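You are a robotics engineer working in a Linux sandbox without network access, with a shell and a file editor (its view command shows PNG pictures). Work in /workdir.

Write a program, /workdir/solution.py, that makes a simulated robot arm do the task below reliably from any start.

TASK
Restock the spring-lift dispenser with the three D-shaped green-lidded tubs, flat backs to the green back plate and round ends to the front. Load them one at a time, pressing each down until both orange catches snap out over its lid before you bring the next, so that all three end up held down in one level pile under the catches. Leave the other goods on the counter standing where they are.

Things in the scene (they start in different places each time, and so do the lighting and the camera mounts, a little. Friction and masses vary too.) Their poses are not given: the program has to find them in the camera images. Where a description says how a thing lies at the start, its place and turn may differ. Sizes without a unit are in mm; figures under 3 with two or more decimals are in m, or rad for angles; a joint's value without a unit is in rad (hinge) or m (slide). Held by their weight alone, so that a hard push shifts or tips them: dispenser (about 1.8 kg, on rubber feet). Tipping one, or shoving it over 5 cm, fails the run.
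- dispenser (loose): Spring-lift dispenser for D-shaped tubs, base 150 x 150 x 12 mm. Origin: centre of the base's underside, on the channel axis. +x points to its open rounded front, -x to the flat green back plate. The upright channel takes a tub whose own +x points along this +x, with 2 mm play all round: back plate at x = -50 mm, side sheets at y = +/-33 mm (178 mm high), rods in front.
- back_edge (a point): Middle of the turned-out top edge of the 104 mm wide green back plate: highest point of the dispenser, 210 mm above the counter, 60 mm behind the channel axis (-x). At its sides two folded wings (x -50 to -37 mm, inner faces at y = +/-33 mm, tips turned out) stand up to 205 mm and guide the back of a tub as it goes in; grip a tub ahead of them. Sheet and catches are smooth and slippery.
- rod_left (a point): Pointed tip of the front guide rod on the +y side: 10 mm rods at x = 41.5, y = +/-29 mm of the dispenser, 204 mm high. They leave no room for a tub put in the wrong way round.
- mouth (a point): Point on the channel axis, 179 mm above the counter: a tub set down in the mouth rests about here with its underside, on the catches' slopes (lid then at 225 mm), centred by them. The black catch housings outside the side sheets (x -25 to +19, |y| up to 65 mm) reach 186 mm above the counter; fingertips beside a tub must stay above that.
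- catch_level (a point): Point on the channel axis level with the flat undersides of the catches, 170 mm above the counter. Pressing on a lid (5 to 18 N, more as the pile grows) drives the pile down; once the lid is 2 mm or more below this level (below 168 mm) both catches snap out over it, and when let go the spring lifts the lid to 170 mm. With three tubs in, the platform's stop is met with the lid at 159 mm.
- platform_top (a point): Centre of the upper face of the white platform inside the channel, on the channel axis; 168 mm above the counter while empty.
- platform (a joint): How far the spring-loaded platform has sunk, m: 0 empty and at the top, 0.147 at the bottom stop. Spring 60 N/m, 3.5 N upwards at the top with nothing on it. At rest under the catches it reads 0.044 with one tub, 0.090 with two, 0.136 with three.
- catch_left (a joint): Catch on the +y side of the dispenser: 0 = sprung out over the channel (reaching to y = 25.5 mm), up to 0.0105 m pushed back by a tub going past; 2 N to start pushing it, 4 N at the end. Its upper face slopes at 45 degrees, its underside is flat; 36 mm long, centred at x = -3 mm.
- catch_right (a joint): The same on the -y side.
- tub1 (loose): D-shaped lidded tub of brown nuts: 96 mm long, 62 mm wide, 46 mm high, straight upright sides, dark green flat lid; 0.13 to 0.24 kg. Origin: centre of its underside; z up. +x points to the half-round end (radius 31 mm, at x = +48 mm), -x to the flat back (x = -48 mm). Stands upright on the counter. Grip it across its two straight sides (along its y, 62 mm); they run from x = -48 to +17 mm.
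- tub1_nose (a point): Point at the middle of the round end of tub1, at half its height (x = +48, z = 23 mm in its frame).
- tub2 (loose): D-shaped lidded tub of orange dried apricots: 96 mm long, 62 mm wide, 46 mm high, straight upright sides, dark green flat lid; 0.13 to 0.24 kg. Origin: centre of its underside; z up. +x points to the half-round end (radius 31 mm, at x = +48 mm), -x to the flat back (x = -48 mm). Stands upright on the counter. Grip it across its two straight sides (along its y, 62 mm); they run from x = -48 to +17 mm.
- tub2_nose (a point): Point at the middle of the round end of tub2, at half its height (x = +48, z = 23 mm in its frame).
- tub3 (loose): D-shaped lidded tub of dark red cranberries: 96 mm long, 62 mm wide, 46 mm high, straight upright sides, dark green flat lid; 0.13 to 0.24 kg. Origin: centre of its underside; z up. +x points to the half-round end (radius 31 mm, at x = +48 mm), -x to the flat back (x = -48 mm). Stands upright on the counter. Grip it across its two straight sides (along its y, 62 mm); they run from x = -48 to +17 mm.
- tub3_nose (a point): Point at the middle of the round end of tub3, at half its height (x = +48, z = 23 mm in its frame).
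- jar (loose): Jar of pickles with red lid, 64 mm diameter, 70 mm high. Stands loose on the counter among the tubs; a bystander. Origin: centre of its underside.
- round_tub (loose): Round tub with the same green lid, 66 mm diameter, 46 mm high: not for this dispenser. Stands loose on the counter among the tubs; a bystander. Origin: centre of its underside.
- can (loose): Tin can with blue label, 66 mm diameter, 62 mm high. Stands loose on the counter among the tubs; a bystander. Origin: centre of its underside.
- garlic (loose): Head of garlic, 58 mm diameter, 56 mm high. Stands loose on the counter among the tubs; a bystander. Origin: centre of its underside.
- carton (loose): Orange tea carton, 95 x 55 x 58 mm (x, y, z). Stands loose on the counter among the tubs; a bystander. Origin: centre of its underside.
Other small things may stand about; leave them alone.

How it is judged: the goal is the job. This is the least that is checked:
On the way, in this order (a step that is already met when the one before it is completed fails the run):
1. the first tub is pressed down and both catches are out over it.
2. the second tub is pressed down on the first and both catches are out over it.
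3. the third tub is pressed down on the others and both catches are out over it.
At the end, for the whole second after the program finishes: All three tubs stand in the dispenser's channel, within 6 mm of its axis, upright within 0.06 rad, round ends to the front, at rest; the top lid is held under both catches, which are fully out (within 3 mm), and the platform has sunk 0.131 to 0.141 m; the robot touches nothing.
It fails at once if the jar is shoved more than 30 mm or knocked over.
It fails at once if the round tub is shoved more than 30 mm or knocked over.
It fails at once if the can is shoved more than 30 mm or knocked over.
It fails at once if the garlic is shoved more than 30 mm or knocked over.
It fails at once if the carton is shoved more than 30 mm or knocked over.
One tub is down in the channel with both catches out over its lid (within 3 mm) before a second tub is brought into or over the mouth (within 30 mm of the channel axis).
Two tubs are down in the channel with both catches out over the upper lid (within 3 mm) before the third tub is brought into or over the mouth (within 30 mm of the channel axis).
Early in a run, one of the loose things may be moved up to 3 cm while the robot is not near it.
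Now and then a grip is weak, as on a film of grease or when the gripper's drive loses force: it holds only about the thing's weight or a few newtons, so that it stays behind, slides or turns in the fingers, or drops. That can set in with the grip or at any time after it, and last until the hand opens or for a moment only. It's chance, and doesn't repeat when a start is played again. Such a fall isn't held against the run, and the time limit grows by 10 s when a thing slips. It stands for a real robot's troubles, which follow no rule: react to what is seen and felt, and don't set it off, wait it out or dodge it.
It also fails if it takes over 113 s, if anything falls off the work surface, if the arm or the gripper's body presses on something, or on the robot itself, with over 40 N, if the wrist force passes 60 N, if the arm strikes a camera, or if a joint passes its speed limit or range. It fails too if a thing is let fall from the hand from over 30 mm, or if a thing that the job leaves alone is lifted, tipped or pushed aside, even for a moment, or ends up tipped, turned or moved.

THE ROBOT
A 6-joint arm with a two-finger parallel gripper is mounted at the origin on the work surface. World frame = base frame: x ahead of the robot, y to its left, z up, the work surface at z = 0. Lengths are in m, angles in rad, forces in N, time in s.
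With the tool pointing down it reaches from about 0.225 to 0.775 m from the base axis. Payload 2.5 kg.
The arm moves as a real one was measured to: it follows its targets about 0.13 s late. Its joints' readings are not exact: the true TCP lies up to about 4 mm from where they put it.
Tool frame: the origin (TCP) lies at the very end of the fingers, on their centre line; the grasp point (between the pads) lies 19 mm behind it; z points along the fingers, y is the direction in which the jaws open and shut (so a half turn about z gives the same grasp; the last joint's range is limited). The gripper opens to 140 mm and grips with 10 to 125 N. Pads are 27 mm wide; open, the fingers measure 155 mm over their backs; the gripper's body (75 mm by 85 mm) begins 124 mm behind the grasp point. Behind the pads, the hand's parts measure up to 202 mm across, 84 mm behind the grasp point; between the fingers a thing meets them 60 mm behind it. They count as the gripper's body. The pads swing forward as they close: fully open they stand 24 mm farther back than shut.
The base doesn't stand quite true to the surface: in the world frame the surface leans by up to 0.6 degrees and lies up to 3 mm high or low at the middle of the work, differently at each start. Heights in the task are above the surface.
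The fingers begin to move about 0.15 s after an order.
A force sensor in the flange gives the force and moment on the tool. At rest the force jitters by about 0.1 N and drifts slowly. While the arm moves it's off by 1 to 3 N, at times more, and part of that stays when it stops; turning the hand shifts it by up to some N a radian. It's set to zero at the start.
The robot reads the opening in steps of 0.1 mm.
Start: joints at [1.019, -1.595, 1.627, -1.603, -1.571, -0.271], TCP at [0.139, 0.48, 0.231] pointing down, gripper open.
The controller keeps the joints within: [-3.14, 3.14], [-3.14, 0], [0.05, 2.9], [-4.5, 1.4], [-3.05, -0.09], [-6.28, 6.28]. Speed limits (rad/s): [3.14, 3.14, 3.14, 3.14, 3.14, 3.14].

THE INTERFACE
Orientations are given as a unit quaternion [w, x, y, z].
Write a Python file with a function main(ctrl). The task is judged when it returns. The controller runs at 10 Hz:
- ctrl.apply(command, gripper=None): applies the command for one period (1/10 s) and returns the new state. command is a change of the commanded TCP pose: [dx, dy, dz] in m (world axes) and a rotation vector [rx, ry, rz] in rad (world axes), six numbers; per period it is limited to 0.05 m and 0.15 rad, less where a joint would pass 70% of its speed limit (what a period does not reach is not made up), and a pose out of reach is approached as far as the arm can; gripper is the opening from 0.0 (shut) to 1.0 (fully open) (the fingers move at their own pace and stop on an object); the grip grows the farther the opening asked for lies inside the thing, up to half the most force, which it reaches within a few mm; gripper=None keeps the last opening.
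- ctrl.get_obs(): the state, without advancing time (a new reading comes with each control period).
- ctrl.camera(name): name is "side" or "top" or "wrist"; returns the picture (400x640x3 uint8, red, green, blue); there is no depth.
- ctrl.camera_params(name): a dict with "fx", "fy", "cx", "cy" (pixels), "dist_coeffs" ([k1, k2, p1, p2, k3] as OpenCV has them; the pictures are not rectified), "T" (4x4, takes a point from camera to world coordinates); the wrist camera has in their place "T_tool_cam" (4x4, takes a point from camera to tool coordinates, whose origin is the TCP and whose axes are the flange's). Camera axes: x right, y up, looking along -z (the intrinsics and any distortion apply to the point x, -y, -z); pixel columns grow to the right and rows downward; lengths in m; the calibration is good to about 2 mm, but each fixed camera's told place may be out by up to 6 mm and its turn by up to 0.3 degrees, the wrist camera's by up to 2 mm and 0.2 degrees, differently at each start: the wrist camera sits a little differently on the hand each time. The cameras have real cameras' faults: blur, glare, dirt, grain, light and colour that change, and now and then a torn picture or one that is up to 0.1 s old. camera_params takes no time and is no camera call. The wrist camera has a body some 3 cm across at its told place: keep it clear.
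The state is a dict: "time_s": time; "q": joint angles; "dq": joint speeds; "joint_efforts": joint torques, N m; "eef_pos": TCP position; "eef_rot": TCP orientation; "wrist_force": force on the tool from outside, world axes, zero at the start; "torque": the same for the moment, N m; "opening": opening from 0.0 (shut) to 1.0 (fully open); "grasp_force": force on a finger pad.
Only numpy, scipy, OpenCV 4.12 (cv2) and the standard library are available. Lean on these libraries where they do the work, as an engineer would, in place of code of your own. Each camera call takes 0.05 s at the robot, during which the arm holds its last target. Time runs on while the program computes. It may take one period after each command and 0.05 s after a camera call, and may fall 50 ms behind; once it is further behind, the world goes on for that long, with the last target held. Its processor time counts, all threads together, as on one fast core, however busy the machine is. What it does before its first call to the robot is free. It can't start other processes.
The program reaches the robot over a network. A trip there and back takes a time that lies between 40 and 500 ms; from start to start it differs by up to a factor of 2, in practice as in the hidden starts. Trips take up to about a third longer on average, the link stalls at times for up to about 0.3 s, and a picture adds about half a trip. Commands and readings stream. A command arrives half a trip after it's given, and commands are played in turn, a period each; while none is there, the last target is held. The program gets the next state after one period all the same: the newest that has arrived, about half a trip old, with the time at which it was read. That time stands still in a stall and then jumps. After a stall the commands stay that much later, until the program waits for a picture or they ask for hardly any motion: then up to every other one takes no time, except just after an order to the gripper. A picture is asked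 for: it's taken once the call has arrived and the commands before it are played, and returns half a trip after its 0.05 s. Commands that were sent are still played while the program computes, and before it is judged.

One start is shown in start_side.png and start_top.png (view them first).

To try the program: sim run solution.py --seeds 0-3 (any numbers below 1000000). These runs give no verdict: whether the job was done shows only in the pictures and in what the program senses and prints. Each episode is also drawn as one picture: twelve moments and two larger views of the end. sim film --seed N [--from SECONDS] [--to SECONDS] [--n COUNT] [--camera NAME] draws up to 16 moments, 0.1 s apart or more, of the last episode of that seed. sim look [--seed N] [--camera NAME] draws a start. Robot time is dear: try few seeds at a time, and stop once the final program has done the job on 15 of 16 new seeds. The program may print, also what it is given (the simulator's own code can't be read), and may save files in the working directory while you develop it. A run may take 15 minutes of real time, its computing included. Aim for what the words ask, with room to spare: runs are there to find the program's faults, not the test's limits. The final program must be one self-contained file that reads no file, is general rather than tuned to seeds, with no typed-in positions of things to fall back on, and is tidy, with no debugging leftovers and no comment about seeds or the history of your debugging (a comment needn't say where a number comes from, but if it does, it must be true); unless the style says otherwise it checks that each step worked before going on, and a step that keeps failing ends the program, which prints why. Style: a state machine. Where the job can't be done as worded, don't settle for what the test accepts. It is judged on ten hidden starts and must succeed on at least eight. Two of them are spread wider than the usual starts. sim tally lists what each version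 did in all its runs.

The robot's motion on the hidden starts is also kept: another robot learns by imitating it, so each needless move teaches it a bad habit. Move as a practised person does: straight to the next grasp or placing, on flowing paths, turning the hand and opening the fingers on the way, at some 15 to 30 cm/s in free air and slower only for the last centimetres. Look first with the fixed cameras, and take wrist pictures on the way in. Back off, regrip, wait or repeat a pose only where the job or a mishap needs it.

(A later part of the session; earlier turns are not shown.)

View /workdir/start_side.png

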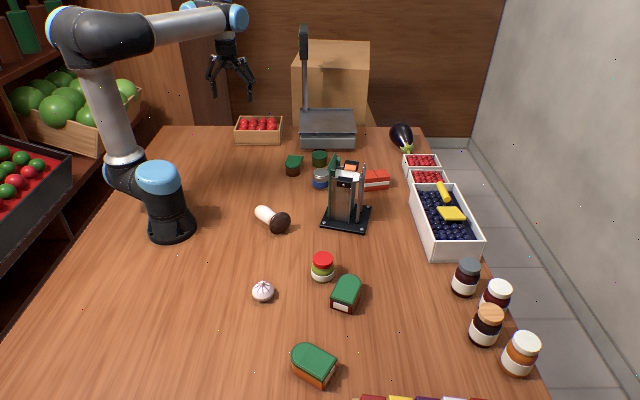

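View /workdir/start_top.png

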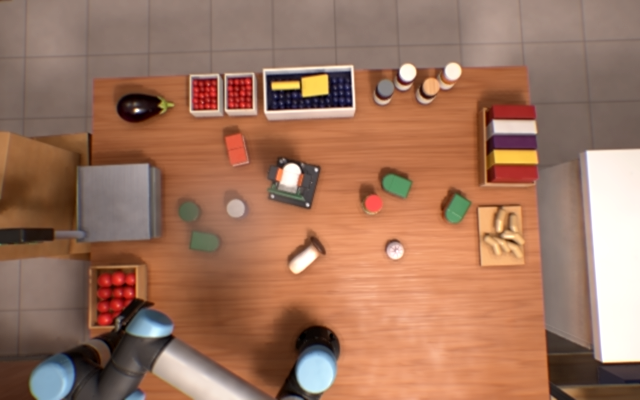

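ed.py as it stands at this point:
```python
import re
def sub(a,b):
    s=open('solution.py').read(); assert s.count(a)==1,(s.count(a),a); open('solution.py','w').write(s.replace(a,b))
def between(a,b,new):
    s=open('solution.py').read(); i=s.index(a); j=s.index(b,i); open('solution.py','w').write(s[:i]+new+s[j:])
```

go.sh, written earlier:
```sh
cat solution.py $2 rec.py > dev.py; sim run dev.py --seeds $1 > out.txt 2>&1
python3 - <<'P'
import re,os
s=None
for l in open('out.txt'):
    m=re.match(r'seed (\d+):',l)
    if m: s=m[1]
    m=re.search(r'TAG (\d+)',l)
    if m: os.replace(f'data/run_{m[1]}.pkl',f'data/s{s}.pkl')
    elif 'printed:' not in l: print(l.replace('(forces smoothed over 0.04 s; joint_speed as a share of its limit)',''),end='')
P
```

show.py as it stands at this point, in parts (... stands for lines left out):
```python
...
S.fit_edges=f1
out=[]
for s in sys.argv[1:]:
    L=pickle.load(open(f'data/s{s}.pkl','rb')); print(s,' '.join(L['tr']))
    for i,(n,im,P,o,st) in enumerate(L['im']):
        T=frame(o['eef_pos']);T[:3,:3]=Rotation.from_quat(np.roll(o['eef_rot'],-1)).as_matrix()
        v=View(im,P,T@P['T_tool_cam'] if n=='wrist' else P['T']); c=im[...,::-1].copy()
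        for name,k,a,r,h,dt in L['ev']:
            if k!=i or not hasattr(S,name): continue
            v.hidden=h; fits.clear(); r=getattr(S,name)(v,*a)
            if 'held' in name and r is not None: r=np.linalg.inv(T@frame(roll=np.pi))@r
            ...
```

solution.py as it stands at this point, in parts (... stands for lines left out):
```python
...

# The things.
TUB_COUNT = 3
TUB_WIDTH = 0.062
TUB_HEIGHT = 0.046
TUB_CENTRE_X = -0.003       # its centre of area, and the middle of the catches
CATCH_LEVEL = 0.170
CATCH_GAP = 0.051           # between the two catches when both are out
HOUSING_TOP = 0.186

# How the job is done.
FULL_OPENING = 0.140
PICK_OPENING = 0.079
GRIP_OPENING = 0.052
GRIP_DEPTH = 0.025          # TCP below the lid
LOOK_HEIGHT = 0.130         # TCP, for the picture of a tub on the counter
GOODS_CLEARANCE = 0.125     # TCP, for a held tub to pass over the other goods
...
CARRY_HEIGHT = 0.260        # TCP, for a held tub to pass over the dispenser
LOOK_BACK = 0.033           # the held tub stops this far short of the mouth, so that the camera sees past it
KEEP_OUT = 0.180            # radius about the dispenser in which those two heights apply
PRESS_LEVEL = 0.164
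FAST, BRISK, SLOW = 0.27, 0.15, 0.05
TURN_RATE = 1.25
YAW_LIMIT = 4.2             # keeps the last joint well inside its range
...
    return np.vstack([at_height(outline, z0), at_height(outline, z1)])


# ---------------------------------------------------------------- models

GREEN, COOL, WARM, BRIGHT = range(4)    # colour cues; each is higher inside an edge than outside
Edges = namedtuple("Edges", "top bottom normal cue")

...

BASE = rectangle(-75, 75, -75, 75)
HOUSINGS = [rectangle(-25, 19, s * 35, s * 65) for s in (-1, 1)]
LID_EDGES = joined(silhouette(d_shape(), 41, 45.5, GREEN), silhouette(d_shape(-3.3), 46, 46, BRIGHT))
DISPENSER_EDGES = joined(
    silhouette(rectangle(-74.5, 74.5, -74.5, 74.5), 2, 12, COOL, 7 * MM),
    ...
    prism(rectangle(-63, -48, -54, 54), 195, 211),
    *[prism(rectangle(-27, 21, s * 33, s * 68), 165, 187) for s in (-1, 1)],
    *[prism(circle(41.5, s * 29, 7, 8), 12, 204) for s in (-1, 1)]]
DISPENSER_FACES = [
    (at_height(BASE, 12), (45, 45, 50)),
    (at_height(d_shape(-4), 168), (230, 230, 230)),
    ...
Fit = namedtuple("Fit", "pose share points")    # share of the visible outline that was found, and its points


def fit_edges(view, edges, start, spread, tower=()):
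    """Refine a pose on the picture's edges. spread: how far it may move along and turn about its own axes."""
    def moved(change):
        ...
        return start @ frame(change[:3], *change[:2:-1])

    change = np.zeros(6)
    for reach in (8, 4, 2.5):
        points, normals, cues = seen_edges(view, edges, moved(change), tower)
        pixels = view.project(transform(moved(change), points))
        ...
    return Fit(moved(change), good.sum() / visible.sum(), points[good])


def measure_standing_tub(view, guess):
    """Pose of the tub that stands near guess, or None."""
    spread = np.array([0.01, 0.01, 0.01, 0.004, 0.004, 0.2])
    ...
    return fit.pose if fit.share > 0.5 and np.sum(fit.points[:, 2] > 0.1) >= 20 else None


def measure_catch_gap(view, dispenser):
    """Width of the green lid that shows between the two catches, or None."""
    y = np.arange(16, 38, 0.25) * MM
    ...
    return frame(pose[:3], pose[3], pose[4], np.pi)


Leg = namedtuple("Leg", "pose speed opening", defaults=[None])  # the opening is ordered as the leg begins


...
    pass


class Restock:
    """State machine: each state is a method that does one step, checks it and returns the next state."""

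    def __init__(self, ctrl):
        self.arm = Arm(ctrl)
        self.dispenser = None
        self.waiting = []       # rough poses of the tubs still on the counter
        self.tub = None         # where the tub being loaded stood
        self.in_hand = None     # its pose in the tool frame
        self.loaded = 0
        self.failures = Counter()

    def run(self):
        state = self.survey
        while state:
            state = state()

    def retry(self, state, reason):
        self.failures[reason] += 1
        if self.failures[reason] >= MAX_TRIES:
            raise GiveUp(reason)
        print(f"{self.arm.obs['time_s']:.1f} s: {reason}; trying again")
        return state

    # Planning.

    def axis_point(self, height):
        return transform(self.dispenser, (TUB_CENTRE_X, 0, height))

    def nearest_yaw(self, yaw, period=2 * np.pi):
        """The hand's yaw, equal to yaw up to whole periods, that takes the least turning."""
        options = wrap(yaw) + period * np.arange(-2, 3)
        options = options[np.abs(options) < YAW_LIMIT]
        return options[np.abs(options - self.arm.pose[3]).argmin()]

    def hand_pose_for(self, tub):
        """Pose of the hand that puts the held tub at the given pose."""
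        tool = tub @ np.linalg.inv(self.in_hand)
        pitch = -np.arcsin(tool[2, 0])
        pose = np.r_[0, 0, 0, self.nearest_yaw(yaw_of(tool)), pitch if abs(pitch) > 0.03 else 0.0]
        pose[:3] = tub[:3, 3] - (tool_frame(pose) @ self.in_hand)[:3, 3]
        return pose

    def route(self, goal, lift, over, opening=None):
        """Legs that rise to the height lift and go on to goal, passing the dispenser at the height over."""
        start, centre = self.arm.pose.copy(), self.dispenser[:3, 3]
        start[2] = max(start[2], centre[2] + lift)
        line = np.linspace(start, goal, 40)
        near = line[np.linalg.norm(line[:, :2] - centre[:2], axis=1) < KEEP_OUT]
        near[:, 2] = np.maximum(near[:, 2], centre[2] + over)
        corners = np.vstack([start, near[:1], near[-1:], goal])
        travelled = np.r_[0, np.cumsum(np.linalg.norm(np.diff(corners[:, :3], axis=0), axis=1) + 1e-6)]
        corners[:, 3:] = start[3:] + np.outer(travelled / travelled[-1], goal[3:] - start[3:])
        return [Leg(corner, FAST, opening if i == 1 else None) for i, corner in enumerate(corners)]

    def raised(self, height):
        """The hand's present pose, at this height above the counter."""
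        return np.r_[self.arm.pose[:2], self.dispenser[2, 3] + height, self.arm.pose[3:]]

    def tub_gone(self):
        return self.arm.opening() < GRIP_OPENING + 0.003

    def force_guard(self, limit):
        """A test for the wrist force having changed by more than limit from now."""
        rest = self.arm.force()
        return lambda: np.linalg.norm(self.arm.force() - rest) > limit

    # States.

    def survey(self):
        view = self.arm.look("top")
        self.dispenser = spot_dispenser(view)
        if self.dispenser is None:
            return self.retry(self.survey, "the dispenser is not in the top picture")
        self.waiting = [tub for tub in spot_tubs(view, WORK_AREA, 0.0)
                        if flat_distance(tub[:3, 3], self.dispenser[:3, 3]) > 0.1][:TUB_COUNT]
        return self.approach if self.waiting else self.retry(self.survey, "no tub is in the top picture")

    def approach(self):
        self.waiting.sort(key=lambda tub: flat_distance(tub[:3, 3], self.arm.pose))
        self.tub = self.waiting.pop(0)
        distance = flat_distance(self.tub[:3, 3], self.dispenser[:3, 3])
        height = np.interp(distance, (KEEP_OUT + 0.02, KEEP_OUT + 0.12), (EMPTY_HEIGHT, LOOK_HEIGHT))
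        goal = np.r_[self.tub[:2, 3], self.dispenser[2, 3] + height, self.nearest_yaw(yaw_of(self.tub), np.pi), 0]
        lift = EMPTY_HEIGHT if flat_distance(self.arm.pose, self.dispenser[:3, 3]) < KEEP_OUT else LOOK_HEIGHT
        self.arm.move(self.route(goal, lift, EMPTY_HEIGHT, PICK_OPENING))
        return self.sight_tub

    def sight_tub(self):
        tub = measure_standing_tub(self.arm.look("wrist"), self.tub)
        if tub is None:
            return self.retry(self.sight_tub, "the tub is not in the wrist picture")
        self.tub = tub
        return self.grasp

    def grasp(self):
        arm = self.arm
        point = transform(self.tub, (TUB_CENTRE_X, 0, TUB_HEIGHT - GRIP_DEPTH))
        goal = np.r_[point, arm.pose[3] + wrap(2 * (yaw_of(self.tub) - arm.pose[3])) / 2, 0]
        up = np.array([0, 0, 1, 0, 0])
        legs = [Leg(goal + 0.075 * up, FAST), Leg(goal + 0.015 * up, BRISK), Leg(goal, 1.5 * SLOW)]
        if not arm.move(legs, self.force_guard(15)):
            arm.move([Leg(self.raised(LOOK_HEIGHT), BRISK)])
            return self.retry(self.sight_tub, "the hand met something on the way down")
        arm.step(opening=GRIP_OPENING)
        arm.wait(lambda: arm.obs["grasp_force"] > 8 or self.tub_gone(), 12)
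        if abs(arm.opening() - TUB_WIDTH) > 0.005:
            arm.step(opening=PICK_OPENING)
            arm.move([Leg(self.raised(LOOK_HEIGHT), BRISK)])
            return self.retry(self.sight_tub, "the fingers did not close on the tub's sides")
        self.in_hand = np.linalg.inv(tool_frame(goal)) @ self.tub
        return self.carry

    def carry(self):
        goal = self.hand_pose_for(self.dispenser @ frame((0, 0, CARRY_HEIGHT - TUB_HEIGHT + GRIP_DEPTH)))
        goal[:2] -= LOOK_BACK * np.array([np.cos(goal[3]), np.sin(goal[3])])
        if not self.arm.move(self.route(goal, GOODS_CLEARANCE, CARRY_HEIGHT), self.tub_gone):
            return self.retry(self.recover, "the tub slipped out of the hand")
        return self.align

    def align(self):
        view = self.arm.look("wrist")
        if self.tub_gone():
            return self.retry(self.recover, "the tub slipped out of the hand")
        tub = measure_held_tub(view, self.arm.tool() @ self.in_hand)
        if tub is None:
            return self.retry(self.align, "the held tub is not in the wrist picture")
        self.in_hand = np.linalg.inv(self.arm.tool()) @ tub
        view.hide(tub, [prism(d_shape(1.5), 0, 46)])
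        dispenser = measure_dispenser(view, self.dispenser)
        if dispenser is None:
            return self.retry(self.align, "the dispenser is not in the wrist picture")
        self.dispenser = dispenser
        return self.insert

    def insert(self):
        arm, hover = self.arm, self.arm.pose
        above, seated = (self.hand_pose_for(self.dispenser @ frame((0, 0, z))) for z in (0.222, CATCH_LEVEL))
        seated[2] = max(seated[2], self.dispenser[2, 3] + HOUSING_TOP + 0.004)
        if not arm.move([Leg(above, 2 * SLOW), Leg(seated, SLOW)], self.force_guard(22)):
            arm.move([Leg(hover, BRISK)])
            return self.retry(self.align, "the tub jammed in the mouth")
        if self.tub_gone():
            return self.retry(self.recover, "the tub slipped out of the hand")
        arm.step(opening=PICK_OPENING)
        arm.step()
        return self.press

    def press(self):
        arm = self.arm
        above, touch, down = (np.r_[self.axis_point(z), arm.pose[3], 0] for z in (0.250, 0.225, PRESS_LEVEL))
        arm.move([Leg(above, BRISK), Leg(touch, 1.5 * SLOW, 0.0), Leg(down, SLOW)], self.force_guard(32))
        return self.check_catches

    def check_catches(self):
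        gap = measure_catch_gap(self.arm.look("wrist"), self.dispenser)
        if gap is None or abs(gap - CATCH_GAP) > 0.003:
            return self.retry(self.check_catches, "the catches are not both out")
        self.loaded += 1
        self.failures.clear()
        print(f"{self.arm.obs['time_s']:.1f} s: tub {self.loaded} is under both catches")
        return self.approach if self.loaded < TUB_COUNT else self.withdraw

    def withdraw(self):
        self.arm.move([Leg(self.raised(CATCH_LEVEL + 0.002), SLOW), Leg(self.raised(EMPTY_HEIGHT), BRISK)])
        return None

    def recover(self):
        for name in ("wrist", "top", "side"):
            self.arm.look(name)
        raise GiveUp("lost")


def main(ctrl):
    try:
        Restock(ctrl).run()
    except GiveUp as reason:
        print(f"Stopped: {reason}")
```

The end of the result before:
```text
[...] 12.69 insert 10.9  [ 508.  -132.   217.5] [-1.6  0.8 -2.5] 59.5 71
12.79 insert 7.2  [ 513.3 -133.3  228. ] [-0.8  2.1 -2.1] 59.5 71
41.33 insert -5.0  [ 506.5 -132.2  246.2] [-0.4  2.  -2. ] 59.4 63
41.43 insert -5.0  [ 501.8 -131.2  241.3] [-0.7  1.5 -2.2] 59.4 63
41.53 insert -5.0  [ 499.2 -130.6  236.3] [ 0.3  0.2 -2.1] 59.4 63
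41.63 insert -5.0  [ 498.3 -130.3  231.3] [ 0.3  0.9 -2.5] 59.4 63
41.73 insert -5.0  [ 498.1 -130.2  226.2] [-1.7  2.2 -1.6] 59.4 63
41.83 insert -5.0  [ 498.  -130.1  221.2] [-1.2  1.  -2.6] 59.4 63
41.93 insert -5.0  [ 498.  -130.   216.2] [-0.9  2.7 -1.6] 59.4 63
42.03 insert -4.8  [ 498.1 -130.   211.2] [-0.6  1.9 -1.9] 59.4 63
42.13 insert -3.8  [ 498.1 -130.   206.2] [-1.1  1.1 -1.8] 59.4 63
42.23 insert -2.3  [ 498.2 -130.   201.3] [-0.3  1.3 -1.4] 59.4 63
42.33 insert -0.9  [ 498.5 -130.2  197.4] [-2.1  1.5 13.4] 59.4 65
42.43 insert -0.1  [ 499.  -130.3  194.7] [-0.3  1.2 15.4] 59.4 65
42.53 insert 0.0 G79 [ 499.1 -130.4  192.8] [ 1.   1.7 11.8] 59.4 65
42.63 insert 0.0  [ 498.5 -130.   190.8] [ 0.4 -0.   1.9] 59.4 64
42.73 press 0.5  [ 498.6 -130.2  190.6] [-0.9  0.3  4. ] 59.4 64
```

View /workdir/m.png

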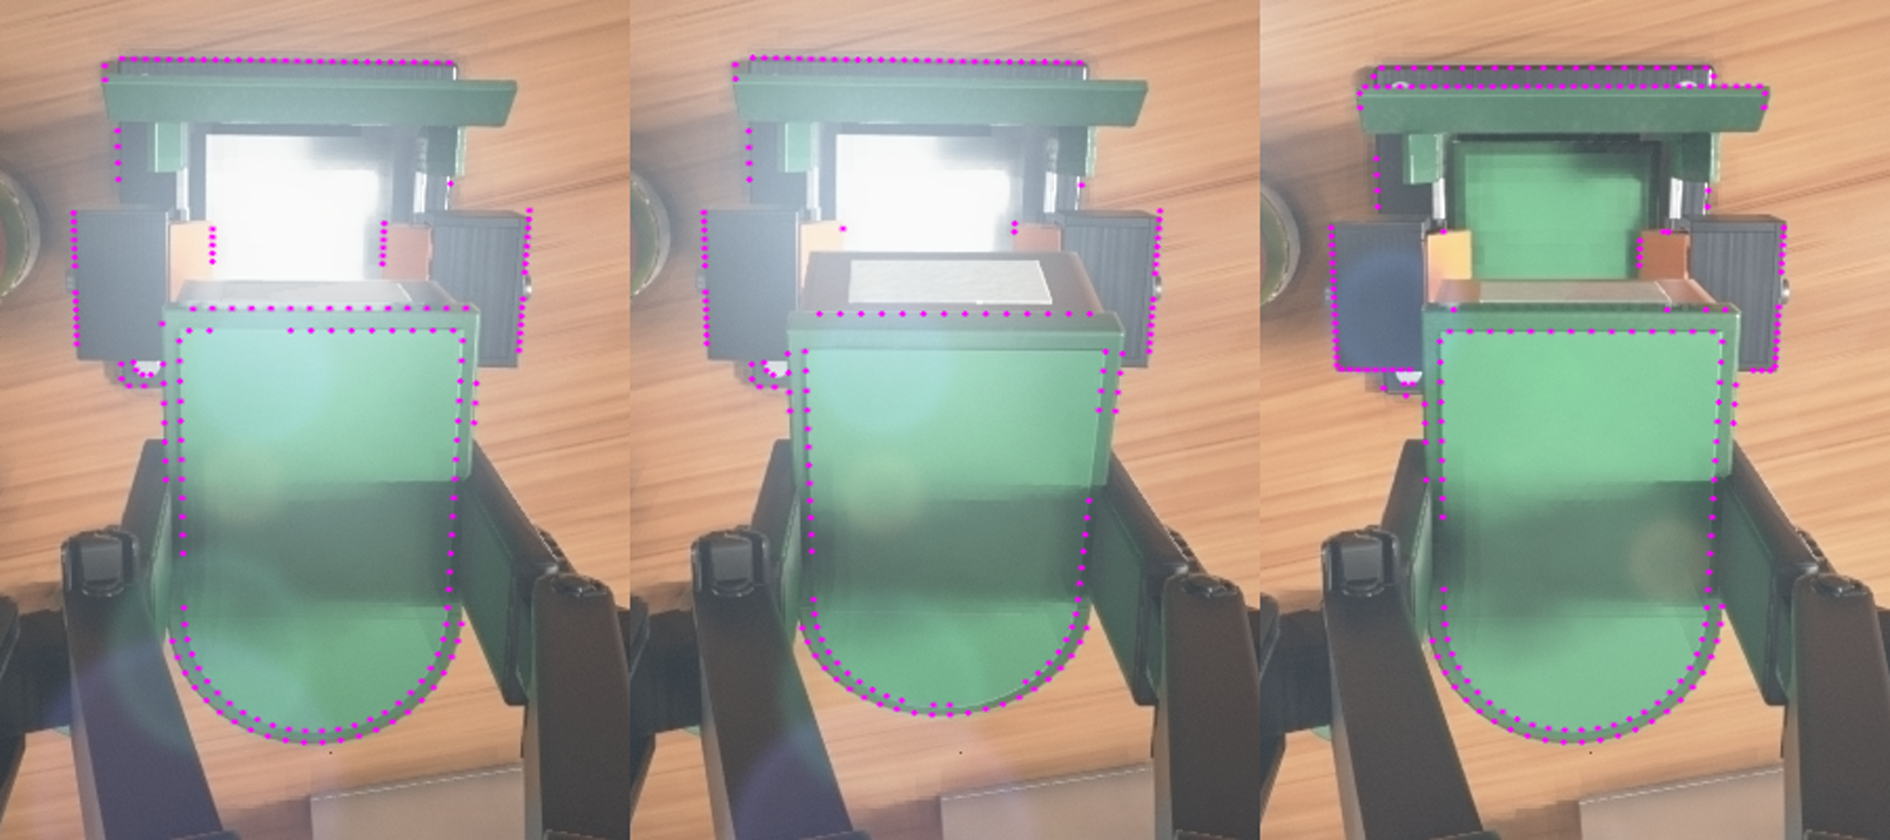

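```bash
cd /workdir; python3 - <<'E'
from ed import *
sub('def fit_edges(view, edges, start, spread, tower=()):','def fit_edges(view, edges, start, spread, tower=(), reaches=(8, 4, 2.5)):')
sub('for reach in (8, 4, 2.5):','for reach in reaches:')
between('def measure_standing_tub','def measure_catch_gap','''def best_of(fits):
    return max(fits, key=lambda fit: len(fit.points) * fit.share)


def turned_about_lid(tub, **turn):
    return tub @ frame((0, 0, TUB_HEIGHT), **turn) @ frame((0, 0, -TUB_HEIGHT))


def measure_standing_tub(view, near, reach, others):
    """Pose of the tub that stands nearest to a point and is none of the others, or None."""
    spots = [spot for spot in spot_tubs(view, area_about(near, reach), near[2])
             if all(flat_distance(spot[:3, 3], other[:3, 3]) > 0.045 for other in others)]
    for spot in sorted(spots, key=lambda spot: flat_distance(spot[:3, 3], near)):
        fit = best_of(fit_edges(view, LID_EDGES, spot @ frame(yaw=turn), (0.01, 0.01, 0.01, 0.004, 0.004, 0.2))
                      for turn in (0, np.pi))
        if fit.share > 0.55 and len(fit.points) > 55:
            return fit.pose
    return None


def measure_held_tub(view, guess):
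    """Pose of the tub between the fingers, where it may have slid or turned, or None."""
    spread = (0.01, 0.003, 0.01, 0.004, 0.1, 0.01)
    fit = fit_edges(view, LID_EDGES, guess, spread)
    if fit.share < 0.7:
        poses = [turned_about_lid(guess, pitch=pitch) for pitch in np.arange(-0.9, 0.91, 0.15)]
        start = search_edges(view, LID_RIM, poses, shift_grid(guess[:3, 0], guess[:3, 2], 0.033, 3 * MM))
        fit = best_of([fit, fit_edges(view, LID_EDGES, start, spread)])
    return fit.pose if fit.share > 0.55 else None


def measure_tub_in_mouth(view, dispenser):
    """Pose of a tub that lies in or on the dispenser's mouth, or None."""
    shifts = shift_grid(dispenser[:3, 0], dispenser[:3, 1], 0.048, 4 * MM)
    fits = []
    for height in (0.155, 0.175, 0.195, 0.210):
        poses = [turned_about_lid(dispenser @ frame((0, 0, height)), yaw=yaw, pitch=pitch)
                 for yaw in (-0.4, -0.2, 0, 0.2, 0.4) for pitch in (-0.5, 0, 0.5)]
        fits.append(fit_edges(view, LID_EDGES, search_edges(view, LID_RIM, poses, shifts),
                              (0.01, 0.01, 0.02, 0.1, 0.2, 0.2), reaches=(10, 7, 4, 2.5)))
    fit = best_of(fits)
    above_catches = transform(np.linalg.inv(dispenser) @ fit.pose, (0, 0, TUB_HEIGHT))[2] > CATCH_LEVEL + 0.012
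    return fit.pose if fit.share > 0.55 and above_catches else None


def measure_dispenser(view, guess):
    """Pose of the dispenser, which may stand some centimetres from guess, or None."""
    poses = [frame(guess[:3, 3], yaw_of(guess) + turn) for turn in np.arange(-0.24, 0.25, 0.06)]
    shifts = shift_grid((1, 0, 0), (0, 1, 0), 0.044, 4 * MM)
    start = search_edges(view, DISPENSER_EDGES, poses, shifts, DISPENSER_TOWER)
    # It has parallel edges a few pixels apart, so fit from several starts and keep the best.
    fit = best_of(fit_edges(view, DISPENSER_EDGES, start @ frame((shift * MM, 0, 0)),
                            (0.01, 0.01, 0.01, 0.01, 0.01, 0.1), DISPENSER_TOWER, reaches)
                  for shift, reaches in ((0, (8, 4, 2.5)), (-2.5, (4, 4, 2.5)), (0, (4, 4, 2.5)), (2.5, (4, 4, 2.5))))
    return fit.pose if fit.share > 0.55 and np.sum(fit.points[:, 2] > 0.1) >= 20 else None


''')
sub('''LID_EDGES = joined(silhouette(d_shape(), 41, 45.5, GREEN), ''','''LID_RIM = silhouette(d_shape(), 41, 45.5, GREEN)
LID_EDGES = joined(LID_RIM, ''')
sub('''

# ---------------------------------------------------------------- models''','''

def overlap(pose_a, outline_a, pose_b, outline_b):
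    """Whether two convex outlines overlap, seen from above."""
    a, b = (np.float32(transform(pose, at_height(outline, 0))[:, :2] / MM)
            for pose, outline in ((pose_a, outline_a), (pose_b, outline_b)))
    return cv2.intersectConvexConvex(a, b)[0] > 0


# ---------------------------------------------------------------- models''')
sub('PICK_OPENING = 0.079\nGRIP_OPENING = 0.052\n','FINGER_ROOM = 0.013         # the fingers open this much wider than the tub\nSQUEEZE = 0.010             # and are told to close this much narrower\n')
sub('TUB_WIDTH = 0.062\n','TUB_LENGTH = 0.096\nTUB_WIDTH = 0.062\n')
sub('CATCH_LEVEL = 0.170\n','MOUTH_LEVEL = 0.179\nCATCH_LEVEL = 0.170\n')
sub('PRESS_LEVEL = 0.164\n','AIM_AHEAD = 0.001           # the rods leave a tub more room than the back plate does\nPRESS_LEVEL = 0.165\n')
between('class Restock','def main','''class Restock:
    """State machine: each state is a method that does one step, checks it and returns the next state."""

    def __init__(self, ctrl):
        self.arm = Arm(ctrl)
        self.parking = self.arm.pose.copy()     # leaves the top camera a free view
        self.dispenser = None
        self.waiting = []           # rough poses of the other tubs on the counter
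        self.tub = None             # pose of the tub being loaded, as last seen at rest
        self.home = None            # where it was first picked from: a place known to be free
        self.in_hand = None         # its pose in the tool frame
        self.span = TUB_WIDTH       # its size between the fingers
        self.loaded = 0
        self.failures = Counter()

    def run(self):
        state = self.survey
        while state:
            state = state()

    def retry(self, state, reason):
        self.failures[reason] += 1
        if self.failures[reason] >= MAX_TRIES:
            raise GiveUp(reason)
        print(f"{self.arm.obs['time_s']:.1f} s: {reason}")
        return state

    # Planning.

    def hand_pose_for(self, tub):
        """Pose of the hand that puts the held tub at the given pose."""
        tool = tub @ np.linalg.inv(self.in_hand)
        pitch = -np.arcsin(tool[2, 0])
        pose = np.r_[0, 0, 0, nearest_yaw(yaw_of(tool), self.arm.pose[3]), pitch if abs(pitch) > 0.035 else 0.0]
        pose[:3] = tub[:3, 3] - (tool_frame(pose) @ self.in_hand)[:3, 3]
        return pose

    def pick_yaw(self, tub):
        """Of the two ways round to grip a tub, the one with less turning, there and on to the dispenser."""
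        now = self.arm.pose[3]
        options = [(nearest_yaw(yaw_of(tub) + flip, now), yaw_of(self.dispenser) + flip) for flip in (0, np.pi)]
        return min(options, key=lambda o: abs(o[0] - now) + abs(nearest_yaw(o[1], o[0]) - o[0]))[0]

    def by_dispenser(self, pose, outline):
        return any(overlap(pose, outline, self.dispenser, part) for part in DISPENSER_TOP)

    def pick_cost(self, tub):
        """Tubs with room around them come first, then the one that is quickest to reach."""
        cramped = self.by_dispenser(tub, rectangle(-70, 70, -100, 100)) or any(
            overlap(tub, rectangle(-22, 16, -52, 52), other, d_shape()) for other in self.waiting if other is not tub)
        return cramped, max(flat_distance(tub[:3, 3], self.arm.pose) / FAST,
                            abs(self.pick_yaw(tub) - self.arm.pose[3]) / TURN_RATE)

    def route(self, goal, over, opening=None):
        """Legs that rise clear of the goods and go on to goal, passing the dispenser at the height over."""
        start, centre = self.arm.pose.copy(), self.dispenser[:3, 3]
        start[2] = max(start[2], centre[2] + (over if flat_distance(start, centre) < KEEP_OUT else GOODS_CLEARANCE))
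        line = np.linspace(start, goal, 40)[1:]
        near = line[np.linalg.norm(line[:, :2] - centre[:2], axis=1) < KEEP_OUT]
        near[:, 2] = np.maximum(near[:, 2], centre[2] + over)
        corners = np.vstack([start, near[:1], near[-1:], goal])
        travelled = np.r_[0, np.cumsum(np.linalg.norm(np.diff(corners[:, :3], axis=0), axis=1) + 1e-6)]
        corners[:, 3:] = start[3:] + np.outer(travelled / travelled[-1], goal[3:] - start[3:])
        return [Leg(corner, FAST, opening if i == 1 else None) for i, corner in enumerate(corners)]

    def raised(self, height):
        """The hand's present pose, at this height above the counter."""
        return np.r_[self.arm.pose[:2], self.dispenser[2, 3] + height, self.arm.pose[3:]]

    def hover_over(self, point, yaw):
        """Bring the empty hand to where the wrist camera sees this point of the counter."""
        distance = flat_distance(point, self.dispenser[:3, 3])
        height = np.interp(distance, (KEEP_OUT + 0.02, KEEP_OUT + 0.12), (EMPTY_HEIGHT, LOOK_HEIGHT))
        goal = np.r_[point[:2], self.dispenser[2, 3] + height, yaw, 0]
        self.arm.move(self.route(goal, EMPTY_HEIGHT, TUB_WIDTH + FINGER_ROOM))

    # Touch.

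    def tub_gone(self):
        return self.arm.opening() < self.span - 0.7 * SQUEEZE

    def force_guard(self, limit):
        """A test for the wrist force having changed by more than limit from now."""
        rest = self.arm.force()
        return lambda: np.linalg.norm(self.arm.force() - rest) > limit

    def let_go(self):
        self.arm.step(opening=self.span + FINGER_ROOM)
        self.arm.step()

    # The states of one loading.

    def survey(self):
        view = self.arm.look("top")
        if self.dispenser is None:
            self.dispenser = spot_dispenser(view)
        if self.dispenser is None:
            return self.retry(self.survey, "the dispenser is not in the top picture")
        self.waiting = [tub for tub in spot_tubs(view, WORK_AREA, 0.0)
                        if flat_distance(tub[:3, 3], self.dispenser[:3, 3]) > 0.09][:TUB_COUNT - self.loaded]
        if not self.waiting:
            return self.retry(self.survey, "no upright tub is to be seen on the counter")
        return self.approach

    def approach(self):
        self.tub, *self.waiting = sorted(self.waiting, key=self.pick_cost)
        self.hover_over(self.tub[:3, 3], self.pick_yaw(self.tub))
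        return self.sight_tub

    def sight_tub(self):
        for reach in (0.065, 0.12):
            tub = measure_standing_tub(self.arm.look("wrist"), self.tub[:3, 3], reach, self.waiting)
            if tub is not None:
                self.tub = tub
                return self.grasp
        return self.retry(self.stand_aside, "the tub is not in the wrist picture")

    def grasp(self):
        """Grip across the straight sides; end to end only if the dispenser leaves the hand no room for that."""
        arm, hover = self.arm, self.arm.pose
        on_counter = self.tub[2, 3] < 0.1
        if self.home is None:
            self.home = self.tub
        endwise = (on_counter and self.by_dispenser(self.tub, HAND_OUTLINE)
                   and flat_distance(self.tub[:3, 3], self.home[:3, 3]) > 0.01)
        self.span = TUB_LENGTH if endwise else TUB_WIDTH
        point = transform(self.tub, (0 if endwise else TUB_CENTRE_X, 0, TUB_HEIGHT - GRIP_DEPTH))
        if not on_counter:
            point[2] = max(point[2], self.dispenser[2, 3] + HOUSING_TOP + 0.004)
        turn = wrap(2 * (yaw_of(self.tub) + endwise * np.pi / 2 - hover[3])) / 2
        goal = np.r_[point, hover[3] + turn, 0]
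        close_by = flat_distance(point, self.dispenser[:3, 3]) < KEEP_OUT
        above = goal + UP * (max(hover[2] - goal[2], 0.04) if close_by else 0.075)
        legs = [Leg(above, FAST, self.span + FINGER_ROOM), Leg(goal + 0.015 * UP, BRISK), Leg(goal, 1.5 * SLOW)]
        if not arm.move(legs, self.force_guard(15)):
            arm.move([Leg(above, BRISK)])
            return self.retry(self.find_tub, "the hand met something on the way down")
        arm.step(opening=self.span - SQUEEZE)
        closed = arm.wait(lambda: arm.obs["grasp_force"] > 25 or self.tub_gone(), 15)
        if not closed or abs(arm.opening() - self.span) > 0.005:
            self.let_go()
            arm.move([Leg(above, BRISK)])
            return self.retry(self.find_tub, "the fingers got no firm grip on the tub")
        self.in_hand = np.linalg.inv(tool_frame(goal)) @ self.tub
        return self.put_back if endwise else self.carry

    def carry(self):
        goal = self.hand_pose_for(self.dispenser @ frame((0, 0, CARRY_HEIGHT - TUB_HEIGHT + GRIP_DEPTH)))
        if not self.arm.move(self.route(set_back(goal), CARRY_HEIGHT), self.tub_gone):
            return self.slipped
        return self.align

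    def align(self):
        view = self.arm.look("wrist")
        if self.tub_gone():
            return self.slipped
        tub = measure_held_tub(view, self.arm.tool() @ self.in_hand)
        if tub is None:
            reason = "the held tub can't be made out"
            return self.retry(self.put_back if self.failures[reason] == 1 else self.align, reason)
        self.in_hand = np.linalg.inv(self.arm.tool()) @ tub
        fingers = np.linalg.inv(self.in_hand)
        if abs(fingers[0, 3] - TUB_CENTRE_X) > 0.015 or abs(fingers[0, 2]) > 0.35:
            return self.retry(self.put_back, "the tub has shifted too far in the fingers")
        view.hide(tub, [prism(d_shape(1.5), 0, 46)])
        dispenser = measure_dispenser(view, self.dispenser)
        if dispenser is None:
            return self.retry(self.align, "the dispenser is not in the wrist picture")
        surprise = flat_distance(dispenser[:3, 3], self.dispenser[:3, 3])
        self.dispenser = dispenser
        if surprise > 0.02:
            return self.retry(self.carry, "the dispenser is not where it was")
        return self.insert

    def insert(self):
        arm, hover = self.arm, self.arm.pose
        above, on_catches, seated = (self.hand_pose_for(self.dispenser @ frame((AIM_AHEAD, 0, z)))
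                                     for z in (0.222, MOUTH_LEVEL + 0.004, CATCH_LEVEL + 0.001))
        seated[2] = max(seated[2], self.dispenser[2, 3] + HOUSING_TOP + 0.004 + 0.014 * abs(seated[4]))
        touching, stuck = self.force_guard(18), self.force_guard(38)

        def trouble():
            return self.tub_gone() or (touching() if arm.tool()[2, 3] > on_catches[2] else stuck())

        if not arm.move([Leg(above, 2 * SLOW), Leg(seated, SLOW)], trouble):
            arm.move([Leg(above, BRISK), Leg(hover, BRISK)])
            return self.slipped if self.tub_gone() else self.retry(self.align, "the tub jammed in the mouth")
        self.let_go()
        return self.press

    def press(self):
        arm = self.arm
        yaw = arm.pose[3] + wrap(2 * (yaw_of(self.dispenser) - arm.pose[3])) / 2
        above, touch, down = (np.r_[transform(self.dispenser, (TUB_CENTRE_X, 0, z)), yaw, 0]
                              for z in (0.250, MOUTH_LEVEL + TUB_HEIGHT, PRESS_LEVEL))
        if not arm.move([Leg(above, BRISK), Leg(touch, 1.5 * SLOW, 0.0), Leg(down, SLOW)], self.force_guard(30)):
            arm.move([Leg(above, BRISK)])
            return self.retry(self.find_tub, "the tub would not go down")
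        return self.check_catches

    def check_catches(self):
        gap = measure_catch_gap(self.arm.look("wrist"), self.dispenser)
        if gap is None or abs(gap - CATCH_GAP) > 0.0025:
            return self.retry(self.press_deeper, "the catches are not both seen out over the lid")
        self.loaded += 1
        self.home = None
        self.failures.clear()
        print(f"{self.arm.obs['time_s']:.1f} s: tub {self.loaded} is under both catches")
        if self.loaded == TUB_COUNT:
            return self.withdraw
        return self.approach if self.waiting else self.stand_aside

    def withdraw(self):
        self.arm.move([Leg(self.raised(CATCH_LEVEL + 0.002), SLOW), Leg(self.raised(EMPTY_HEIGHT), BRISK)])
        return None

    # The states that deal with mishaps.

    def press_deeper(self):
        self.arm.move([Leg(self.arm.pose - 0.002 * UP, SLOW)], self.force_guard(15))
        return self.check_catches

    def slipped(self):
        return self.retry(self.find_tub, "the tub slipped out of the hand")

    def find_tub(self):
        """Look for the tub below the hand: in the mouth, if that is near, and then on the counter."""
        arm = self.arm
        place = np.r_[arm.tool()[:2, 3], self.dispenser[2, 3]]
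        if flat_distance(place, self.dispenser[:3, 3]) < 0.09:
            goal = np.r_[transform(self.dispenser, (0, 0, CARRY_HEIGHT + 0.03)), arm.pose[3], 0]
            arm.move(self.route(set_back(goal), CARRY_HEIGHT + 0.03, TUB_WIDTH + 3 * FINGER_ROOM))
            view = arm.look("wrist")
            tub = measure_tub_in_mouth(view, self.dispenser)
            if tub is not None:
                view.hide(tub, [prism(d_shape(1.5), 0, 46)])
                dispenser = measure_dispenser(view, self.dispenser)
                self.tub, self.dispenser = tub, self.dispenser if dispenser is None else dispenser
                lie = np.linalg.inv(self.dispenser) @ tub
                seated = (np.hypot(*lie[:2, 3]) < 0.008 and lie[2, 3] < MOUTH_LEVEL + 0.006
                          and Rotation.from_matrix(lie[:3, :3]).magnitude() < 0.2)
                return self.press if seated else self.grasp
        else:
            self.hover_over(place, arm.pose[3])
            view = arm.look("wrist")
        tub = measure_standing_tub(view, place, 0.2, self.waiting)
        if tub is None:
            return self.retry(self.stand_aside, "the tub is not below the hand")
        self.tub = tub
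        if flat_distance(tub[:3, 3], arm.pose) < 0.035:
            return self.grasp
        self.hover_over(tub[:3, 3], self.pick_yaw(tub))
        return self.sight_tub

    def put_back(self):
        """Stand a badly held tub where it came from, to grip it afresh."""
        arm = self.arm
        goal = self.hand_pose_for(self.home) + 0.002 * UP
        close_by = flat_distance(goal, self.dispenser[:3, 3]) < KEEP_OUT
        above = goal + UP * (CARRY_HEIGHT if close_by else GOODS_CLEARANCE)
        if not arm.move(self.route(above, CARRY_HEIGHT + 0.02) + [Leg(goal + 0.04 * UP, BRISK)], self.tub_gone):
            return self.slipped
        arm.move([Leg(goal, SLOW / 2)], self.force_guard(8))
        self.let_go()
        return self.find_tub

    def stand_aside(self):
        self.arm.move(self.route(np.r_[self.parking[:3], self.arm.pose[3], 0], CARRY_HEIGHT))
        return self.survey


''')
sub('''Leg = namedtuple''','''def nearest_yaw(yaw, now):
    """The hand's yaw, equal to yaw up to whole turns, that takes the least turning from now."""
    options = wrap(yaw) + 2 * np.pi * np.arange(-1, 2)
    return min(options[np.abs(options) < YAW_LIMIT], key=lambda option: abs(option - now))


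def set_back(pose):
    return pose - LOOK_BACK * np.array([np.cos(pose[3]), np.sin(pose[3]), 0, 0, 0])


UP = np.array([0, 0, 1, 0, 0])
Leg = namedtuple''')
sub('''DISPENSER_FACES = [''','''DISPENSER_TOP = [rectangle(-62, 47, -35, 35), rectangle(-62, -50, -52, 52), rectangle(-25, 19, -68, 68)]
HAND_OUTLINE = rectangle(-43, 37, -72, 72)      # seen from above, in the frame of the tub that it grips
DISPENSER_FACES = [''')
sub('''    try:
        Restock(ctrl).run()
    except GiveUp as reason:
        print(f"Stopped: {reason}")''','''    job = Restock(ctrl)
    try:
        job.run()
    except GiveUp as reason:
        print(f"Stopped with {job.loaded} of {TUB_COUNT} tubs loaded: {reason}")''')
E
sed -i 's/if k!=i or not hasattr(S,name): continue/if k!=i or not hasattr(S,name) or ("standing" in name and len(a)<3): continue/' show.py
python3 show.py 2 | grep disp
cat > st.py <<'E'
import sys,pickle,numpy as np
for s in sys.argv[1:]:
    L=pickle.load(open(f'data/s{s}.pkl','rb')); O=L['obs']; t=np.array([o[2]['time_s'] for o in O]); z=np.array([o[2]['eef_pos'][2] for o in O])*1e3; F=np.array([o[2]['wrist_force'] for o in O]); st=[o[3] for o in O]; op=np.array([o[2]['opening'] for o in O])
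    D=[(L['im'][k][3]['time_s'],r) for n,k,a,r,h,dt in L['ev'] if 'disp' in n and r is not None]; txt=''
    for i in range(1,len(O)):
        if st[i]=='check_catches' and st[i-1]=='press':
            z0=[d for tt,d in D if tt<t[i]][-1][2,3]*1e3; a=i-1
            while st[a]=='press': a-=1
            b=a
            while st[b]=='insert': b-=1
            top=a+np.argmax(z[a:i]); f0=F[top-1:top+2,2].mean(); c=top+np.argmax(F[top:i,2]-f0>2.5); r=i+np.argmax(F[i:,2]-f0<2)
            dF=np.linalg.norm(F[b:a+4]-F[b],axis=1); hi=(z[b:a+4]-z0)>206
            txt+=f" | touch {z[c-1]-z0:.0f}-{z[c]-z0:.0f} rel {z[r-1]-z0:.0f}-{z[r]-z0:.0f} Fin {dF[hi].max():.0f}/{dF.max():.0f} Fp {(F[top:i+4,2]-f0).max():.0f}/{F[i+3,2]-f0:.0f}"
    g=[o[2]['grasp_force'] for o in O if o[3] in('carry','align','insert')]
    print(s,txt,'gmin',round(min(g)),'gaps',[r and round(r*1e3,1).item() for n,k,a,r,h,dt in L['ev'] if 'gap' in n])
E
python3 st.py 1 2 3; bash go.sh 0;  bash go.sh 2; bash go.sh 8-11; python3 st.py 0 2 8 9 10 11;  python3 show.py 0 11 9 8 10| grep -v -e gap -e survey
```

```text
  2 dispenser [ 502.3 -129.1   -0.   -12.8   -0.1    0.6] [(0.93, 132, 97), (0.93, 132, 97)] 0.21s dq=0.002
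  3 dispenser [ 502.1 -128.9    0.1  -12.9   -0.1    0.6] [(0.94, 123, 89), (0.94, 123, 89)] 0.15s dq=0.003
  4 dispenser [ 502.1 -128.9    0.5  -12.9   -0.1    0.6] [(0.94, 106, 74), (0.94, 106, 74)] 0.15s dq=0.005
  7 dispenser [ 498.1 -127.8    0.4  -12.9    0.1    0.5] [(0.81, 111, 51), (0.82, 112, 52)] 0.10s dq=0.003
  10 dispenser [ 503.  -129.4   -0.6  -13.    -0.4    0.6] [(0.88, 122, 89), (0.88, 124, 89)] 0.13s dq=0.005
1  | touch 218-213 rel 168-177 Fin 1/17 Fp 7/5 | touch 218-213 rel 169-177 Fin 2/21 Fp 9/6 | touch 224-218 rel 172-180 Fin 2/17 Fp 10/8 gmin 63 gaps [50.5, 50.2, 50.5]
2  | touch 231-225 rel 167-174 Fin 6/14 Fp 12/5 | touch 219-214 rel 167-175 Fin 2/21 Fp 8/6 | touch 219-214 rel 171-179 Fin 3/18 Fp 8/6 gmin 62 gaps [51.0, 51.0, 51.5]
3  | touch 216-211 rel 169-180 Fin 2/12 Fp 7/5 | touch 222-217 rel 170-179 Fin 2/14 Fp 8/6 | touch 222-216 rel 168-173 Fin 2/13 Fp 9/7 gmin 63 gaps [50.0, 50.2, 50.2]
seed 0: ran (44.58 s, 0.78 s of it while the program computed)
  peaks : {'wrist_N': 13.13, 'joint_speed': 0.48}
    8.7 s: the dispenser is not where it was
    15.5 s: tub 1 is under both catches
    28.3 s: tub 2 is under both catches
    42.0 s: tub 3 is under both catches
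seed 0 drawn, picture: /workdir/pics/film_13_0.png
1 run
seed 2: ran (42.13 s, 0.84 s of it while the program computed)
  peaks : {'wrist_N': 20.22, 'joint_speed': 0.57}
    12.8 s: tub 1 is under both catches
    25.9 s: tub 2 is under both catches
    39.6 s: tub 3 is under both catches
seed 2 drawn, picture: /workdir/pics/film_14_2.png
1 run
seed 8: ran (45.62 s, 0.73 s of it while the program computed)
  peaks : {'wrist_N': 15.15, 'joint_speed': 0.51}
    15.6 s: tub 1 is under both catches
    29.5 s: tub 2 is under both catches
    43.0 s: tub 3 is under both catches
seed 9: ran (48.05 s, 0.83 s of it while the program computed)
  peaks : {'wrist_N': 14.16, 'joint_speed': 0.47}
    9.1 s: the dispenser is not where it was
    15.8 s: tub 1 is under both catches
    20.8 s: the tub slipped out of the hand
    32.3 s: tub 2 is under both catches
    45.5 s: tub 3 is under both catches
seed 10: ran (41.03 s, 0.53 s of it while the program computed)
  peaks : {'wrist_N': 16.5, 'joint_speed': 0.4}
    12.5 s: tub 1 is under both catches
    25.1 s: tub 2 is under both catches
    38.5 s: tub 3 is under both catches
seed 11: ran (45.23 s, 0.62 s of it while the program computed)
  peaks : {'wrist_N': 17.49, 'joint_speed': 0.52}
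    0.0 s: the dispenser is not in the top picture
    13.1 s: tub 1 is under both catches
    25.4 s: tub 2 is under both catches
    30.5 s: the tub slipped out of the hand
    42.7 s: tub 3 is under both catches
seed 8 drawn, picture: /workdir/pics/film_18_8.png
seed 9 drawn, picture: /workdir/pics/film_18_9.png
seed 10 drawn, picture: /workdir/pics/film_18_10.png
seed 11 drawn, picture: /workdir/pics/film_18_11.png
4 run
0  | touch 220-215 rel 171-182 Fin 2/11 Fp 7/6 | touch 221-216 rel 171-182 Fin 2/11 Fp 9/7 | touch 221-216 rel 170-176 Fin 3/14 Fp 9/7 gmin 62 gaps [51.0, 51.0, 50.8]
2  | touch 218-213 rel 168-176 Fin 3/23 Fp 7/4 | touch 224-218 rel 168-176 Fin 2/20 Fp 6/5 | touch 224-218 rel 168-173 Fin 3/20 Fp 9/6 gmin 62 gaps [51.3, 51.5, 51.3]
8  | touch 222-217 rel 166-170 Fin 2/12 Fp 6/6 | touch 222-217 rel 170-179 Fin 2/12 Fp 7/6 | touch 222-217 rel 169-175 Fin 3/14 Fp 8/7 gmin 63 gaps [51.3, 51.0, 50.8]
9  | touch 217-212 rel 169-177 Fin 1/16 Fp 7/5 | touch 223-218 rel 166-169 Fin 2/12 Fp 7/4 | touch 223-218 rel 168-173 Fin 2/17 Fp 9/8 gmin 0 gaps [51.3, 51.3, 51.3]
10  | touch 219-214 rel 168-175 Fin 2/14 Fp 7/6 | touch 225-220 rel 168-175 Fin 2/12 Fp 8/7 | touch 239-237 rel 172-180 Fin 1/21 Fp 7/5 gmin 62 gaps [50.8, 51.5, 51.3]
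11  | touch 223-217 rel 169-177 Fin 1/13 Fp 7/4 | touch 223-218 rel 169-177 Fin 3/16 Fp 9/6 | touch 223-218 rel 174-182 Fin 2/21 Fp 9/8 gmin 0 gaps [50.8, 50.5, 51.3]
  1 standing_tub [624.4 304.5   7.  108.    0.   -0. ] [(0.81, 113, 0), (0.42, 59, 0)] 0.05s dq=0.001
  2 held_tub [  2.3   0.3 -23.1  -0.2  -0.1  -0. ] [(0.79, 104, 0)] 0.02s dq=0.003
  2 dispenser [580.  106.6   4.3 -15.2  -0.2   0.4] [(0.89, 127, 70), (0.89, 127, 70)] 0.30s dq=0.003
  3 held_tub [  2.3   0.4 -23.2  -0.2  -0.1   0. ] [(0.76, 99, 0)] 0.02s dq=0.005
  3 dispenser [580.3 106.7   3.6 -14.8  -0.1   0.5] [(0.9, 121, 61), (0.89, 120, 60)] 0.24s dq=0.005
  5 standing_tub [ 458.3 -187.     2.4 -118.6    0.1    0. ] [(0.82, 115, 0), (0.38, 53, 0)] 0.05s dq=0.002
  6 held_tub [ -2.6   0.1 -21.6 180.    2.5   0.1] [(0.72, 95, 0)] 0.02s dq=0.003
  6 dispenser [583.7 103.2   4.3 -15.2  -0.4   0.3] [(0.79, 112, 82), (0.72, 105, 65)] 0.24s dq=0.003
  8 standing_tub [ 452.4 -357.     0.5  -73.3    0.1    0. ] [(0.66, 93, 0), (0.36, 51, 0)] 0.05s dq=0.004
  9 held_tub [ -1.2   0.2 -19.7 180.   -0.   -0. ] [(0.82, 108, 0)] 0.02s dq=0.004
  9 dispenser [583.9 103.8   4.6 -15.2  -0.4   0.5] [(0.76, 107, 69), (0.76, 108, 70)] 0.23s dq=0.004
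  2 standing_tub [462.4 378.1  -5.8 -20.4  -0.1   0. ] [(1.0, 140, 0), (0.53, 74, 0)] 0.05s dq=0.004
  3 held_tub [  -3.5   -0.   -20.5 -179.9   -1.     0. ] [(0.81, 107, 0)] 0.02s dq=0.004
  3 dispenser [623.6 -65.5  -2.5 -14.9  -0.8   0.3] [(0.81, 115, 74), (0.81, 115, 74)] 0.24s dq=0.004
  5 standing_tub [450.9 167.5  -5.5  36.9  -0.1   0. ] [(0.93, 127, 0), (0.5, 63, 0)] 0.04s dq=0.004
  6 held_tub [  -2.8    0.   -20.2 -180.    -1.     0. ] [(0.83, 109, 0)] 0.02s dq=0.006
  6 dispenser [623.7 -65.5  -2.4 -14.9  -0.9   0.4] [(0.71, 87, 75), (0.75, 103, 73)] 0.25s dq=0.006
  8 standing_tub [ 554.9 -371.7   -2.2 -176.3    0.2    0. ] [(0.91, 127, 0), (0.46, 65, 0)] 0.05s dq=0.001
  9 standing_tub [ 554.8 -371.5   -2.  -176.4    0.1   -0. ] [(0.91, 128, 0), (0.42, 59, 0)] 0.04s dq=0.002
  10 held_tub [  3.4  -0.1 -20.7   0.    0.1  -0. ] [(0.82, 107, 0)] 0.02s dq=0.005
  10 dispenser [618.7 -65.4  -2.9 -15.4  -0.7   0.3] [(0.85, 111, 52), (0.85, 111, 52)] 0.29s dq=0.005
  1 standing_tub [ 371.2 -307.7    2.7   66.6    0.    -0.1] [(0.86, 121, 0), (0.43, 60, 0)] 0.06s dq=0.007
  2 held_tub [  1.2   0.  -22.6  -0.2   1.    0. ] [(0.88, 115, 0)] 0.02s dq=0.003
  2 dispenser [622.6  26.9   0.3   9.1  -0.3  -0.2] [(0.95, 119, 59), (0.95, 119, 59)] 0.28s dq=0.003
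  3 held_tub [  1.3   0.1 -22.3  -0.2   0.9   0.1] [(0.83, 109, 0)] 0.01s dq=0.003
  3 dispenser [622.   26.5  -0.1   9.3   0.   -0.2] [(0.89, 119, 59), (0.89, 119, 59)] 0.24s dq=0.003
  5 standing_tub [ 600.  -225.1   -1.1 -109.1   -0.1    0. ] [(0.91, 127, 0), (0.51, 71, 0)] 0.04s dq=0.002
  6 standing_tub [ 599.9 -225.1   -1.6 -108.9   -0.1    0. ] [(0.94, 132, 0), (0.51, 71, 0)] 0.03s dq=0.002
  7 held_tub [ -3.7  -0.1 -19.2 179.8  -0.3  -0.1] [(0.82, 108, 0)] 0.02s dq=0.006
  7 dispenser [622.2  26.7  -0.7   9.   -0.   -0.1] [(0.84, 123, 87), (0.84, 123, 87)] 0.23s dq=0.006
  9 standing_tub [ 540.1 -413.    -0.3   58.3    0.    -0. ] [(1.0, 140, 0), (0.49, 69, 0)] 0.04s dq=0.002
  10 held_tub [ -2.9  -0.2 -20.4 179.9  -0.5  -0.1] [(0.74, 98, 0)] 0.02s dq=0.003
  10 dispenser [622.1  26.9  -0.6   9.1  -0.   -0. ] [(0.84, 121, 85), (0.84, 121, 85)] 0.23s dq=0.003
  1 standing_tub [ 391.6 -394.6   -0.6   50.     0.     0. ] [(0.93, 130, 0), (0.51, 72, 0)] 0.05s dq=0.003
  2 held_tub [  2.3   1.3 -20.1   0.    0.8   0.1] [(0.92, 111, 0)] 0.02s dq=0.003
  2 dispenser [578.2  71.2  -0.9   9.3  -0.1   0.2] [(0.91, 125, 66), (0.91, 125, 66)] 0.26s dq=0.003
  4 standing_tub [ 583.7 -347.3   -0.6  157.6    0.1   -0. ] [(1.0, 140, 0), (0.49, 69, 0)] 0.04s dq=0.002
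  5 held_tub [ -3.4   1.4 -20.8 179.7  -1.   -0. ] [(0.85, 105, 0)] 0.03s dq=0.003
  5 dispenser [581.1  70.   -2.1   9.3   0.4   0.3] [(0.73, 104, 72), (0.78, 113, 74)] 0.30s dq=0.003
  7 standing_tub [ 446.5 -334.1    0.4  -33.     0.     0. ] [(1.0, 140, 0), (0.48, 67, 0)] 0.05s dq=0.004
  8 held_tub [ -3.4   1.5 -20.9 179.7  -1.   -0. ] [(0.82, 101, 0)] 0.02s dq=0.004
  8 dispenser [581.3  70.   -1.8   9.4   0.3   0.3] [(0.71, 89, 76), (0.78, 112, 78)] 0.19s dq=0.004
  1 standing_tub [364.1 222.3   0.3 -61.6  -0.1   0. ] [(0.99, 138, 0), (0.49, 69, 0)] 0.04s dq=0.003
  2 held_tub [ -3.2   2.  -20.  180.   -0.3   0. ] [(0.8, 99, 0)] 0.03s dq=0.004
  2 dispenser [571.9  17.4   0.5 -10.9  -0.1   0.3] [(0.83, 118, 81), (0.75, 107, 65)] 0.24s dq=0.004
  4 standing_tub [507.8 336.1   0.4 -15.   -0.1  -0. ] [(0.91, 128, 0), (0.5, 70, 0)] 0.05s dq=0.005
  5 held_tub [  -2.9    2.1  -19.6 -180.    -0.2   -0. ] [(0.91, 112, 0)] 0.02s dq=0.003
  5 dispenser [571.5  17.4  -1.8 -10.9   0.8   0.3] [(0.71, 100, 69), (0.85, 123, 84)] 0.27s dq=0.003
  7 standing_tub [ 501.9 -438.8   -3.3  -98.9   -0.    -0. ] [(0.95, 133, 0), (0.49, 69, 0)] 0.04s dq=0.005
  8 held_tub [ -2.9   2.1 -19.1 179.9  -0.6  -0. ] [(0.77, 95, 0)] 0.02s dq=0.004
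  8 dispenser [571.6  17.4  -1.6 -10.8   0.7   0.2] [(0.73, 105, 72), (0.79, 115, 82)] 0.23s dq=0.004
```

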